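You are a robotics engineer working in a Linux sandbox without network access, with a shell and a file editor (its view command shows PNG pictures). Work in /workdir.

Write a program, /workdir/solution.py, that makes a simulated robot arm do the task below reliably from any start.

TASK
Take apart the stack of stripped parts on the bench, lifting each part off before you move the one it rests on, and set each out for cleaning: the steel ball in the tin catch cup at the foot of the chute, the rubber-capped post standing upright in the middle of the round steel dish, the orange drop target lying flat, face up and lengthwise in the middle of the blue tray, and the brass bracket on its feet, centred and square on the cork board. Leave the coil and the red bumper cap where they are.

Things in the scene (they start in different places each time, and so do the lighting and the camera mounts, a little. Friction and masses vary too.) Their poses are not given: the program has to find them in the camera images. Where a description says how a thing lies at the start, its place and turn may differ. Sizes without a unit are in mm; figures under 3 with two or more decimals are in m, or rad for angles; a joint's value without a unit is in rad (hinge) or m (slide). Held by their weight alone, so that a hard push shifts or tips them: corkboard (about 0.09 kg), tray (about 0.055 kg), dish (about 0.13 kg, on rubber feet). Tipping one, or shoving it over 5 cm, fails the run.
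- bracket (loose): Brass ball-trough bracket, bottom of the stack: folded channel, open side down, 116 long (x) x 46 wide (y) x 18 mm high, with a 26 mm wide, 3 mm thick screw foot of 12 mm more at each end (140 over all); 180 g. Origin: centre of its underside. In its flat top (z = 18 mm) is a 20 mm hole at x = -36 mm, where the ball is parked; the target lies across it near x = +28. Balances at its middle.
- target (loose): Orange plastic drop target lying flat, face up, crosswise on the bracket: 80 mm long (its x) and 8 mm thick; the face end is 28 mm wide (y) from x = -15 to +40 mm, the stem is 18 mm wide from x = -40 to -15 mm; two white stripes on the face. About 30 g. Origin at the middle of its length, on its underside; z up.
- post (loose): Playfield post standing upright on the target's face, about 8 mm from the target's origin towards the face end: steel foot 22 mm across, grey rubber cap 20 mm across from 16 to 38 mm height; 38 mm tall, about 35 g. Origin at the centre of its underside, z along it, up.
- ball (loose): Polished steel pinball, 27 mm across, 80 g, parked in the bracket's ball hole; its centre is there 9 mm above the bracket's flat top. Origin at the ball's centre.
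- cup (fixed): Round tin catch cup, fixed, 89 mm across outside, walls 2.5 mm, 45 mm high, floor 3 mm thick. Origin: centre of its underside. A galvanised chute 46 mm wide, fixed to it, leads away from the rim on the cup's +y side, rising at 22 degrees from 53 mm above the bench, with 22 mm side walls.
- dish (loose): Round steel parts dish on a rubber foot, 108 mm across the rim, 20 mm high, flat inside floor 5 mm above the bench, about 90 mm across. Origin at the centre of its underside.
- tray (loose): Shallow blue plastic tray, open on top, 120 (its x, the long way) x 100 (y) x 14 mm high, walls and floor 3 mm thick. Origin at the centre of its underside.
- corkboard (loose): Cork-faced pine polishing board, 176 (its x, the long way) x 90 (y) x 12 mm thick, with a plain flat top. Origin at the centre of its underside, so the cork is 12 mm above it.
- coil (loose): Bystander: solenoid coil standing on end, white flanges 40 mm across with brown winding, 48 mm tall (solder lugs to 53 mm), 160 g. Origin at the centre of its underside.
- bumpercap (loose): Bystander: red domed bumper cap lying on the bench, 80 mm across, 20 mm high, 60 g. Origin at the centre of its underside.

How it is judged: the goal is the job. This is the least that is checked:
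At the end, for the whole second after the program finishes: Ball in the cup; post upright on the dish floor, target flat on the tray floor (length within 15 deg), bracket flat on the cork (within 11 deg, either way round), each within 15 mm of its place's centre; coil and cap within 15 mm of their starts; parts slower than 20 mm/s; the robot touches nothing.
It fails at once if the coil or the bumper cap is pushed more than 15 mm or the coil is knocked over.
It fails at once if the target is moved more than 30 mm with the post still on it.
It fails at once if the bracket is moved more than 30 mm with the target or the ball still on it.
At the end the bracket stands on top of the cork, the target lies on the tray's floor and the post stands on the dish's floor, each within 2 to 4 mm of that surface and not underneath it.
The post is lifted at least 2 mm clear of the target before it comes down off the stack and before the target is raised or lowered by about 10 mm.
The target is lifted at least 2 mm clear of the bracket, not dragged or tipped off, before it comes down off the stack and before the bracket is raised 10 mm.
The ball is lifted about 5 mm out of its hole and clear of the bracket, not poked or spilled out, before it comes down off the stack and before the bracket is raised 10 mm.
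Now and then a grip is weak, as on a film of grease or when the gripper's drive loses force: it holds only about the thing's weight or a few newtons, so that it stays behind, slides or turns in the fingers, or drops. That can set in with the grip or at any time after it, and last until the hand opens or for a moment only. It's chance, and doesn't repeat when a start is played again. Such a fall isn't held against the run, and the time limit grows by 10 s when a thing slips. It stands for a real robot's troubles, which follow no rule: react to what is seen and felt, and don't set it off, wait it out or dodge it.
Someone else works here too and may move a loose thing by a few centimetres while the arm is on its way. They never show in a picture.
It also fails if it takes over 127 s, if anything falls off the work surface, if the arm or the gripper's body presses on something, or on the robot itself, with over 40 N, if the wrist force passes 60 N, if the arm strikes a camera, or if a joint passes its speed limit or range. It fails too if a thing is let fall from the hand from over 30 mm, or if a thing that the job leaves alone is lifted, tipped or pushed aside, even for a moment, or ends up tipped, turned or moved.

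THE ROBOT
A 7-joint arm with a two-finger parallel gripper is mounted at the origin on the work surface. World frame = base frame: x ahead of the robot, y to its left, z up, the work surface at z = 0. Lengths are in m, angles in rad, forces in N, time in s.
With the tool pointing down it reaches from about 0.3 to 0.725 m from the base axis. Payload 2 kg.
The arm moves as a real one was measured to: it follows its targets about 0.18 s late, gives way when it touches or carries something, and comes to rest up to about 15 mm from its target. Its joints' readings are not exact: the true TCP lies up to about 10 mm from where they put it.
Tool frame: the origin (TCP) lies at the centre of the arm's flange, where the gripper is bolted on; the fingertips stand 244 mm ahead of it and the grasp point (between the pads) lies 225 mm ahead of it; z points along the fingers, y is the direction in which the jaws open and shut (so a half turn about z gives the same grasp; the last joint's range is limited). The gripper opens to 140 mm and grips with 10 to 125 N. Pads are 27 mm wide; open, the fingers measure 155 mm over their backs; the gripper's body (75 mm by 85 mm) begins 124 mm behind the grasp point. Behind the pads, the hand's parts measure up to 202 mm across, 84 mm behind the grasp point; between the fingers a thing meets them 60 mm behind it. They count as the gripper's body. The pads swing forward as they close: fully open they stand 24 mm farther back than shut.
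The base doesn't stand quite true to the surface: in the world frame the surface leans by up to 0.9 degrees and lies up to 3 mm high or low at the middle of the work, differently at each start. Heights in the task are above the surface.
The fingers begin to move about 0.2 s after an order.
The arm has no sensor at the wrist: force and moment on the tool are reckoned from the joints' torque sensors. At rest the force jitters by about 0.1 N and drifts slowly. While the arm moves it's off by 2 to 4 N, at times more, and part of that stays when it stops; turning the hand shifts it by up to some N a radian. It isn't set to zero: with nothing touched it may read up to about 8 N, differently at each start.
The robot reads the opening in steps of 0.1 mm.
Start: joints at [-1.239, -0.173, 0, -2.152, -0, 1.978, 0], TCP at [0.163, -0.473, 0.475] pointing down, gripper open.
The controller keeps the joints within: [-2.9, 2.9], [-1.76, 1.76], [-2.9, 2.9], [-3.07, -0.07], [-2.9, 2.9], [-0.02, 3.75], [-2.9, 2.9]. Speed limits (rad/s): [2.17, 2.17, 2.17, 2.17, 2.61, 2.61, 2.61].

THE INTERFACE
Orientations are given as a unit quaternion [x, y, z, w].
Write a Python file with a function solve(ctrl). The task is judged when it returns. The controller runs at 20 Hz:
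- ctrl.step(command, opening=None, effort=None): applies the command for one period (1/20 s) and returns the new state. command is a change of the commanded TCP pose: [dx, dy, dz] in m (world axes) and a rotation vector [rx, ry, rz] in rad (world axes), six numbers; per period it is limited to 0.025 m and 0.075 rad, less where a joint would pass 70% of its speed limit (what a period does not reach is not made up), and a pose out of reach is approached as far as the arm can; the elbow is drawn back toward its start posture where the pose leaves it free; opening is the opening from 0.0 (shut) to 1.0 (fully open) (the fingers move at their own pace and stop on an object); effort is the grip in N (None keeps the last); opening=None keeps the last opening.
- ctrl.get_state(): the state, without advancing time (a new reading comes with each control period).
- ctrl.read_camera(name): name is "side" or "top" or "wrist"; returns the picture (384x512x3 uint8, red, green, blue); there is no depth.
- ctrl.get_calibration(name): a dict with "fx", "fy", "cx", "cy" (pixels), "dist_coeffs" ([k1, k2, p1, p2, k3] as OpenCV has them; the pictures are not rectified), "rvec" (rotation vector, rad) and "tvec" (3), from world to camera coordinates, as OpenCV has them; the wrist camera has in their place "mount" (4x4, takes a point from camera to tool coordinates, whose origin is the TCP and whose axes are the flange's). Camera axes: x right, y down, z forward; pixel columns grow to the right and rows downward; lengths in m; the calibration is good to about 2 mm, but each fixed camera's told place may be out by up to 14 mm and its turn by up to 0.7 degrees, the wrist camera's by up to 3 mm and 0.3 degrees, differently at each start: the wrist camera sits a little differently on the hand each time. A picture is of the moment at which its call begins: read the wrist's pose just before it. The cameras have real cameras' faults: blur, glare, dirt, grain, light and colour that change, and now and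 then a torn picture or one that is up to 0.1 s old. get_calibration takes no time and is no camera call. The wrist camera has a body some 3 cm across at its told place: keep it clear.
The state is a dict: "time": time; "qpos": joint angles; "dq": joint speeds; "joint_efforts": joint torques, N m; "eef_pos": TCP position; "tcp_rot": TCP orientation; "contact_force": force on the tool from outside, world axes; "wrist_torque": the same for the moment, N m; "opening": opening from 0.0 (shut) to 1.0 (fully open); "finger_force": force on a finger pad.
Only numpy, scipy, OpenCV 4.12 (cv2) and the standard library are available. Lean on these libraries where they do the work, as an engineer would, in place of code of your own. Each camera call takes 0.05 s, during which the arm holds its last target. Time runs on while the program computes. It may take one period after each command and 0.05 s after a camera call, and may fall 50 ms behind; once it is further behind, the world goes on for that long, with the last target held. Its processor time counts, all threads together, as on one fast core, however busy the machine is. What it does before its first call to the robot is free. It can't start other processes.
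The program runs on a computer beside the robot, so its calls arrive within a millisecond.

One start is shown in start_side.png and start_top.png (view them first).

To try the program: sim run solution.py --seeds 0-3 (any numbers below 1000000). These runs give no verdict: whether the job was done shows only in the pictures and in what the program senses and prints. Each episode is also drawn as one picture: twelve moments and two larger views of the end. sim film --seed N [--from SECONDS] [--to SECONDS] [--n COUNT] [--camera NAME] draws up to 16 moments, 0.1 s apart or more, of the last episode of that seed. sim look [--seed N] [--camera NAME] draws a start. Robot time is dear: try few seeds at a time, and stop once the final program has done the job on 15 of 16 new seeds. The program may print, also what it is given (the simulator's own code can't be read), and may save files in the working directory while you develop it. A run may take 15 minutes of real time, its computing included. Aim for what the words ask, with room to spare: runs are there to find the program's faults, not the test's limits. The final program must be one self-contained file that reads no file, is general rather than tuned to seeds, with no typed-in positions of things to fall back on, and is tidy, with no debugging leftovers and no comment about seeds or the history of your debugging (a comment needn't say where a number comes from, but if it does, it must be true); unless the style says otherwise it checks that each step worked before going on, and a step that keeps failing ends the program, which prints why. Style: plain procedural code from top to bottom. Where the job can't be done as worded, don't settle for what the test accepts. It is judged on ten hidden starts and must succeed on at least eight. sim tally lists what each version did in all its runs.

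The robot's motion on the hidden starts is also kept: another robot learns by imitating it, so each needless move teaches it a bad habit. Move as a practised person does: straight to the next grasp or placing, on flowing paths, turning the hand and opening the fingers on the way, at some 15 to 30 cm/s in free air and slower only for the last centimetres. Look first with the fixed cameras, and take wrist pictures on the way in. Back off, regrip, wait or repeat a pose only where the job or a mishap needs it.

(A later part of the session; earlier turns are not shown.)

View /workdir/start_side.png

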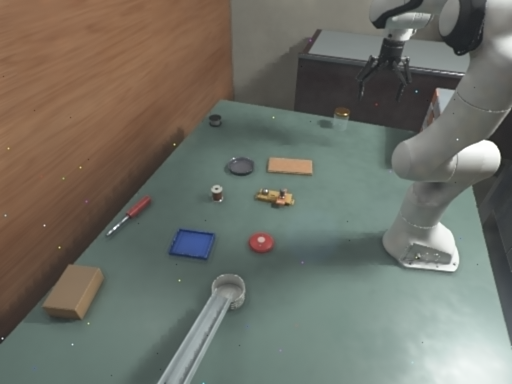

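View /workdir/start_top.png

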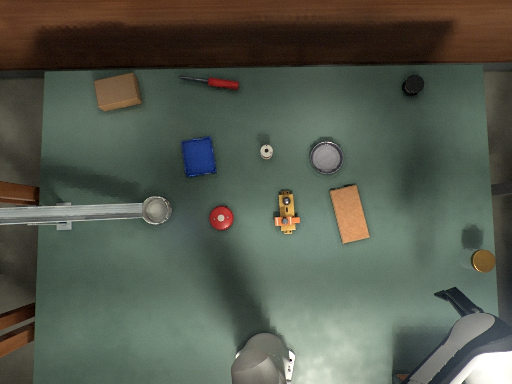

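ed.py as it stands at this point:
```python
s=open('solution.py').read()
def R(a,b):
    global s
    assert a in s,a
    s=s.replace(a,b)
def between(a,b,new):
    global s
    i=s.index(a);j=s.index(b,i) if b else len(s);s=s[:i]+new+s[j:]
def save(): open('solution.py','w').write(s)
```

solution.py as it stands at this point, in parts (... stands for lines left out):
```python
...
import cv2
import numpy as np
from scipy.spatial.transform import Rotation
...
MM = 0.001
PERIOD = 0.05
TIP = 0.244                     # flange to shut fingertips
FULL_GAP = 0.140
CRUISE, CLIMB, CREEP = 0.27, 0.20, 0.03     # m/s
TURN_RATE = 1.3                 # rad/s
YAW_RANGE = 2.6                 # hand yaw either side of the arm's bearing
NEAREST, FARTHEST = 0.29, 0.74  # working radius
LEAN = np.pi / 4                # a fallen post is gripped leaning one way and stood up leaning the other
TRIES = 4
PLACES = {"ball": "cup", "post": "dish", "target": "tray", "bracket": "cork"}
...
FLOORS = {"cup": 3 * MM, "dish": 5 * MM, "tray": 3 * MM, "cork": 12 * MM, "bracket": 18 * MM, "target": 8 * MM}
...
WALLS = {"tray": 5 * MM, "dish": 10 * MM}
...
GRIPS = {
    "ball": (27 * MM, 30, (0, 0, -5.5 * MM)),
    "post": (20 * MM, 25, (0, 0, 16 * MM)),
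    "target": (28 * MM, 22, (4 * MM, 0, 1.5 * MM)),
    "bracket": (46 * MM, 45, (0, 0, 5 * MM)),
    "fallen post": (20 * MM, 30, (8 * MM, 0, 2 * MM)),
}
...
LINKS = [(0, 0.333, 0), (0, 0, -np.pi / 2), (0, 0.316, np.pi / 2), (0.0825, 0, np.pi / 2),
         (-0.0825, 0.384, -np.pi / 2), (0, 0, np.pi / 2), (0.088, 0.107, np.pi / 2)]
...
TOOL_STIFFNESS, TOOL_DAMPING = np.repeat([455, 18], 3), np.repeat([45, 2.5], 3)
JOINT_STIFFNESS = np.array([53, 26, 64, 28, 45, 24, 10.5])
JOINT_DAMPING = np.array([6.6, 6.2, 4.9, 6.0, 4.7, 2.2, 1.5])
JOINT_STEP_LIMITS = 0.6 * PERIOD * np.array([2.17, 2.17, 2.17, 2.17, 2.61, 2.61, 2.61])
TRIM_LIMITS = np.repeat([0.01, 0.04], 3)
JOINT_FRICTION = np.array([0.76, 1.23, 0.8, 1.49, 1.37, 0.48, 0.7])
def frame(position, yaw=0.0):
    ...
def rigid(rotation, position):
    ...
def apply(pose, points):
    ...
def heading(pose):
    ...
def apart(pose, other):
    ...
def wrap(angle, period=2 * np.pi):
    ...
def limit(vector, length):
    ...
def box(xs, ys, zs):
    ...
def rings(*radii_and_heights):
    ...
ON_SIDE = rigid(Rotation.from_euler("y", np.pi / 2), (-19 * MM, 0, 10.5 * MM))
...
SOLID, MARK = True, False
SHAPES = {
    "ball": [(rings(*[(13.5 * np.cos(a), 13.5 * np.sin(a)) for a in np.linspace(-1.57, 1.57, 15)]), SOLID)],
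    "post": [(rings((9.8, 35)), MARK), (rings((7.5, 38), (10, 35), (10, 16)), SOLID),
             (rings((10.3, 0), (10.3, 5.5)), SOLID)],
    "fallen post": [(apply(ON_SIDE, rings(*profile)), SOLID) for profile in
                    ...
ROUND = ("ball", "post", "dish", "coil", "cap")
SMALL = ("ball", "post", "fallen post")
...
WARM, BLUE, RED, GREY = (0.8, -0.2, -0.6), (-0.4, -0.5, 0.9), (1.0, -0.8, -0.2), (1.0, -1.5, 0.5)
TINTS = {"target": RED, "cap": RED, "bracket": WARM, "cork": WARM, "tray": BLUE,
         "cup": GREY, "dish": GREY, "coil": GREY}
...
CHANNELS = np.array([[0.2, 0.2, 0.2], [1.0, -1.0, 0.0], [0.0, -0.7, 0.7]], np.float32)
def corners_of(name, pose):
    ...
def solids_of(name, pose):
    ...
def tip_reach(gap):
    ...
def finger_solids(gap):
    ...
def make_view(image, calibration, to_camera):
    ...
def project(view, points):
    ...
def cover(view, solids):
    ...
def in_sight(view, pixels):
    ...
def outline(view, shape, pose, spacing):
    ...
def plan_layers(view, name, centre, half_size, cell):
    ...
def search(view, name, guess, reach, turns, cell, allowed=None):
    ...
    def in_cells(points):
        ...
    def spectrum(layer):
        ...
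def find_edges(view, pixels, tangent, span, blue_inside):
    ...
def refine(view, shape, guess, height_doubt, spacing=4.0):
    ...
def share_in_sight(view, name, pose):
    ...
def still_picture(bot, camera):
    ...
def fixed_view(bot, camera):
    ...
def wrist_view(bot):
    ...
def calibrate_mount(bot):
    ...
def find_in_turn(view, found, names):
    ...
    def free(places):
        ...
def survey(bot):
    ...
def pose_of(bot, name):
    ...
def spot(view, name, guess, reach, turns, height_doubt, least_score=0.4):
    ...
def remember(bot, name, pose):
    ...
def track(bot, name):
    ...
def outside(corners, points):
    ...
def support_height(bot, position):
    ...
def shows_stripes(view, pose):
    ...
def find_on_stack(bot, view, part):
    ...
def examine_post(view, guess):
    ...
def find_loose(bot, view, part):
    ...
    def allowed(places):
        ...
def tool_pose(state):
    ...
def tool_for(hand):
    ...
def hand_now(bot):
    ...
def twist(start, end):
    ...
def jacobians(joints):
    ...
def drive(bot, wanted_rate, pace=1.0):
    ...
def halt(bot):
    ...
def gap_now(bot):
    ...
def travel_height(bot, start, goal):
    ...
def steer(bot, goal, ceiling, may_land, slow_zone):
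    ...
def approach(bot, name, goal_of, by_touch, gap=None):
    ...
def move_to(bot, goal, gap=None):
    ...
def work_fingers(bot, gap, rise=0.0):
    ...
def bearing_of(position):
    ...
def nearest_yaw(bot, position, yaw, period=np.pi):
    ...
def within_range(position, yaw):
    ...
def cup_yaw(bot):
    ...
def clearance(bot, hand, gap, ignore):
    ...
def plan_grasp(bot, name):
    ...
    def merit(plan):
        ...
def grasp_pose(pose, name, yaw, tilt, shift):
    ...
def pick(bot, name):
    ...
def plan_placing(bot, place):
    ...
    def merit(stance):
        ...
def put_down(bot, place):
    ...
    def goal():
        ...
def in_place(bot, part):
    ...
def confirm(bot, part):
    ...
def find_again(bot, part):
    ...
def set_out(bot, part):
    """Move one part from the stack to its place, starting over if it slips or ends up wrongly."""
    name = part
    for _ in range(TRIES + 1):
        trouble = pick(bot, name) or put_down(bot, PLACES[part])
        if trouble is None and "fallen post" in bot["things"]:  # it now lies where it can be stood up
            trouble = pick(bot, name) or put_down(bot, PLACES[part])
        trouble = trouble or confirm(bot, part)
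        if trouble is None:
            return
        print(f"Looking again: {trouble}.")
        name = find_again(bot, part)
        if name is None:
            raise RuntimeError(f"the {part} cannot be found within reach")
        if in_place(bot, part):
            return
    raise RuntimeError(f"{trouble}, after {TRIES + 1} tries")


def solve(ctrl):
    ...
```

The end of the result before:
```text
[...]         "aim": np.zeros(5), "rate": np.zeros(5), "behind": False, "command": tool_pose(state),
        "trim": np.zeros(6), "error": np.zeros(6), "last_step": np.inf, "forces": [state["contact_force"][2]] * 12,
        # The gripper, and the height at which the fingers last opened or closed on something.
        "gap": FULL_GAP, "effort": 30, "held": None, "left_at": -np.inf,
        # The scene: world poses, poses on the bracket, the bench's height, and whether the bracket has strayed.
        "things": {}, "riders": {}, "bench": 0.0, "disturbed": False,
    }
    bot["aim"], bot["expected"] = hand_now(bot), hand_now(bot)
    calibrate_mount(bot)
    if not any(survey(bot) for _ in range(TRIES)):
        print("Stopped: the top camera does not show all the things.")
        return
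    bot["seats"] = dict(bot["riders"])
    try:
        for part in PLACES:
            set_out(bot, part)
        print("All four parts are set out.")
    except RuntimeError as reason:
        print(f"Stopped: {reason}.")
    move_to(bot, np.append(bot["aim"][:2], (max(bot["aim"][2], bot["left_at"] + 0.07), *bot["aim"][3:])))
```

```bash
cd /workdir && python3 - <<'E'
from ed import *
R('TRIES = 4','TRIES = 5')
R('''    for _ in range(TRIES + 1):
        trouble = pick''','''    for _ in range(TRIES):
        trouble = pick''')
R('{TRIES + 1} tries','{TRIES} tries')
R('''        if trouble is None and "fallen post" in bot["things"]:  # it now lies where it can be stood up
            trouble = pick(bot, name) or put_down(bot, PLACES[part])
''','''        if trouble is None and "fallen post" in bot["things"]:  # it was laid down where it can be stood up
            trouble = "the post still lies on its side"
            continue
''')
save()
E
ls cfg.json; sim run solution.py --seeds 100-103
```

```text
seed 100: ran (30.56 s, 0.21 s of it while the program computed)
  peaks (forces smoothed over 0.04 s; joint_speed as a share of its limit): {'wrist_N': 6.38, 'joint_speed': 0.55}
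  printed:
    All four parts are set out.
seed 101: ran (27.19 s, 0.24 s of it while the program computed)
  peaks (forces smoothed over 0.04 s; joint_speed as a share of its limit): {'wrist_N': 7.96, 'joint_speed': 0.51}
  printed:
    All four parts are set out.
seed 102: ran (29.48 s, 0.13 s of it while the program computed)
  peaks (forces smoothed over 0.04 s; joint_speed as a share of its limit): {'wrist_N': 8.01, 'joint_speed': 0.52}; upsets: ['dish was moved 26 mm at 12.1 s']
  printed:
    All four parts are set out.
seed 103: ran (30.18 s, 0.13 s of it while the program computed)
  peaks (forces smoothed over 0.04 s; joint_speed as a share of its limit): {'wrist_N': 7.28, 'joint_speed': 0.53}; upsets: ['dish was moved 18 mm at 1.7 s']
  printed:
    All four parts are set out.
seed 100 drawn, picture: /workdir/pics/film_34_100.png
seed 101 drawn, picture: /workdir/pics/film_34_101.png
seed 102 drawn, picture: /workdir/pics/film_34_102.png
seed 103 drawn, picture: /workdir/pics/film_34_103.png
4 run
ls: cannot access 'cfg.json': No such file or directory
```

```bash
cd /workdir && cat > ends.py <<'E'
import sys,glob,cv2,numpy as np,os
rows=[]
for s in sys.argv[1:]:
    f=max(glob.glob(f'pics/film_*_{s}.png'),key=os.path.getmtime);im=cv2.imread(f)
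    side=cv2.resize(im[450:675,900:1200][45:200,20:227],(600,450),interpolation=cv2.INTER_CUBIC)
    top=cv2.resize(im[675:,600:][90:330,120:520],(750,450),interpolation=cv2.INTER_CUBIC)
    r=np.hstack([im[675:,:600],top,side]);cv2.putText(r,s,(520,40),0,1,(0,0,255),2);rows.append(r)
cv2.imwrite('m.png',np.vstack(rows))
E
python3 ends.py 100 101 102 103
```

View /workdir/m.png

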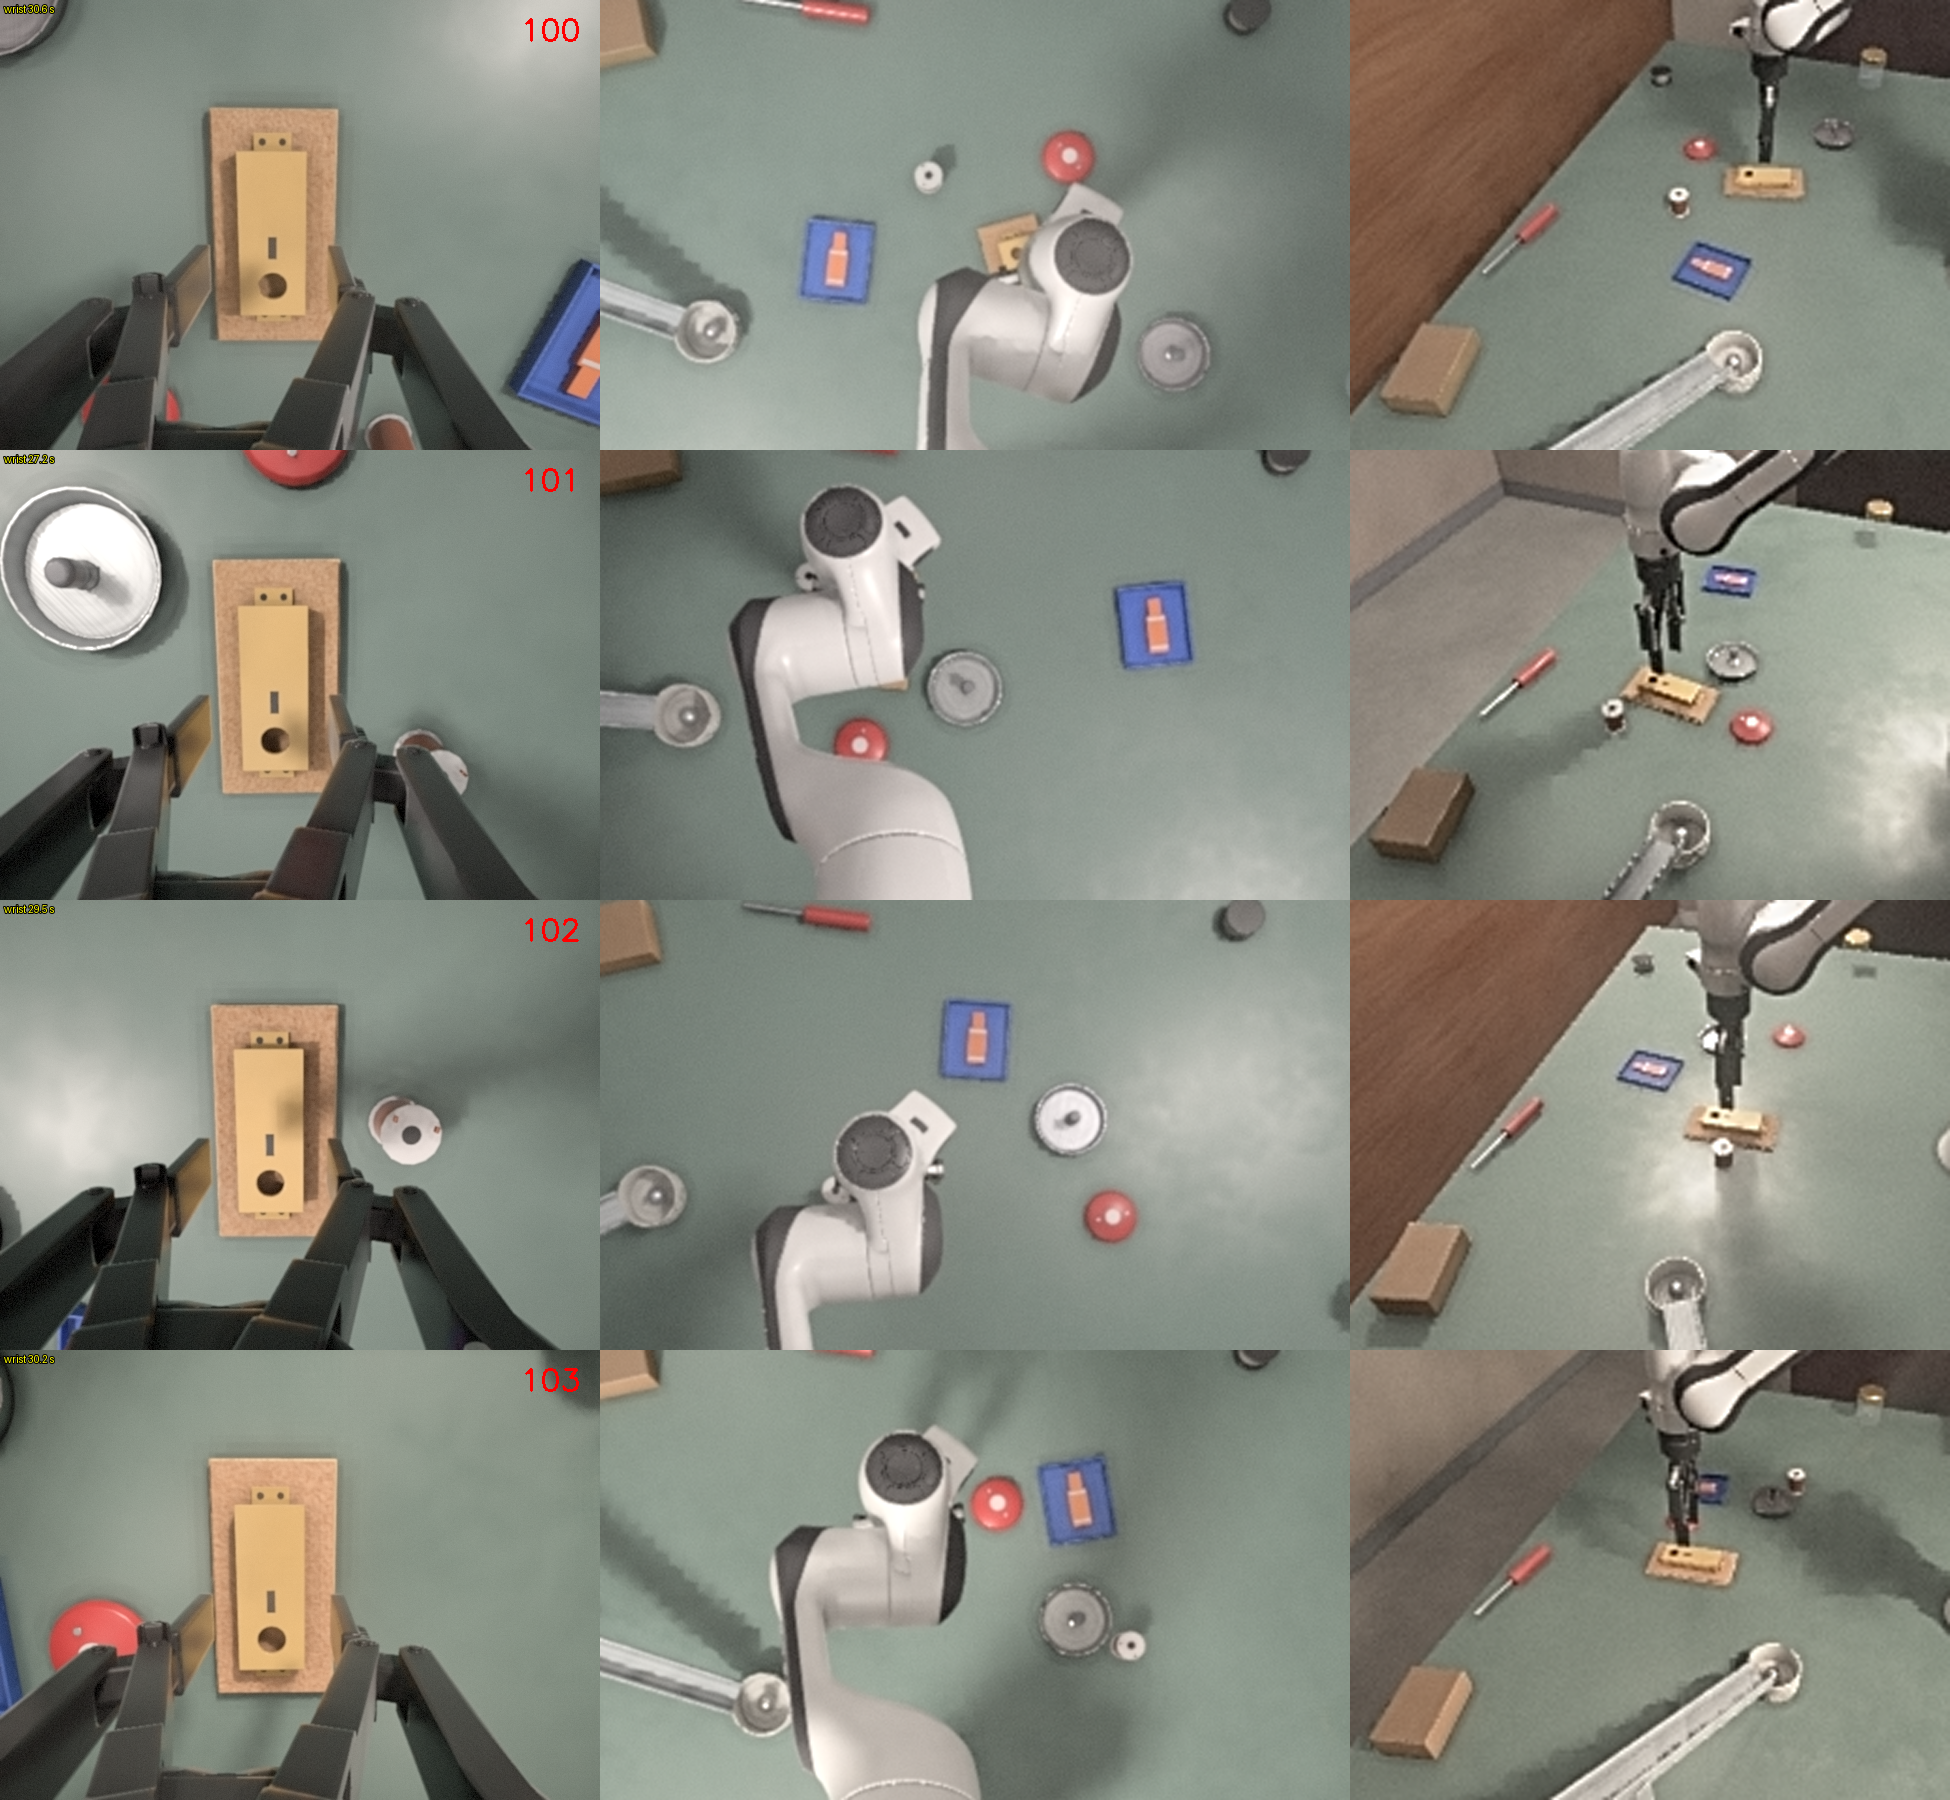

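```bash
cd /workdir && sim run solution.py --seeds 104-107 | grep -v drawn; python3 ends.py 104 105 106 107
```

View /workdir/m.png

```text
seed 104: ran (28.25 s, 0.25 s of it while the program computed)
  peaks (forces smoothed over 0.04 s; joint_speed as a share of its limit): {'wrist_N': 8.65, 'joint_speed': 0.35}
  printed:
    All four parts are set out.
seed 105: ran (31.37 s, 0.32 s of it while the program computed)
  peaks (forces smoothed over 0.04 s; joint_speed as a share of its limit): {'wrist_N': 7.88, 'joint_speed': 0.31}; upsets: ['dish was moved 29 mm at 4.9 s']
  printed:
    All four parts are set out.
seed 106: ran (27.9 s, 0.3 s of it while the program computed)
  peaks (forces smoothed over 0.04 s; joint_speed as a share of its limit): {'wrist_N': 7.59, 'joint_speed': 0.41}
  printed:
    All four parts are set out.
seed 107: ran (27.14 s, 0.24 s of it while the program computed)
  peaks (forces smoothed over 0.04 s; joint_speed as a share of its limit): {'wrist_N': 7.92, 'joint_speed': 0.47}
  printed:
    All four parts are set out.
4 run
```

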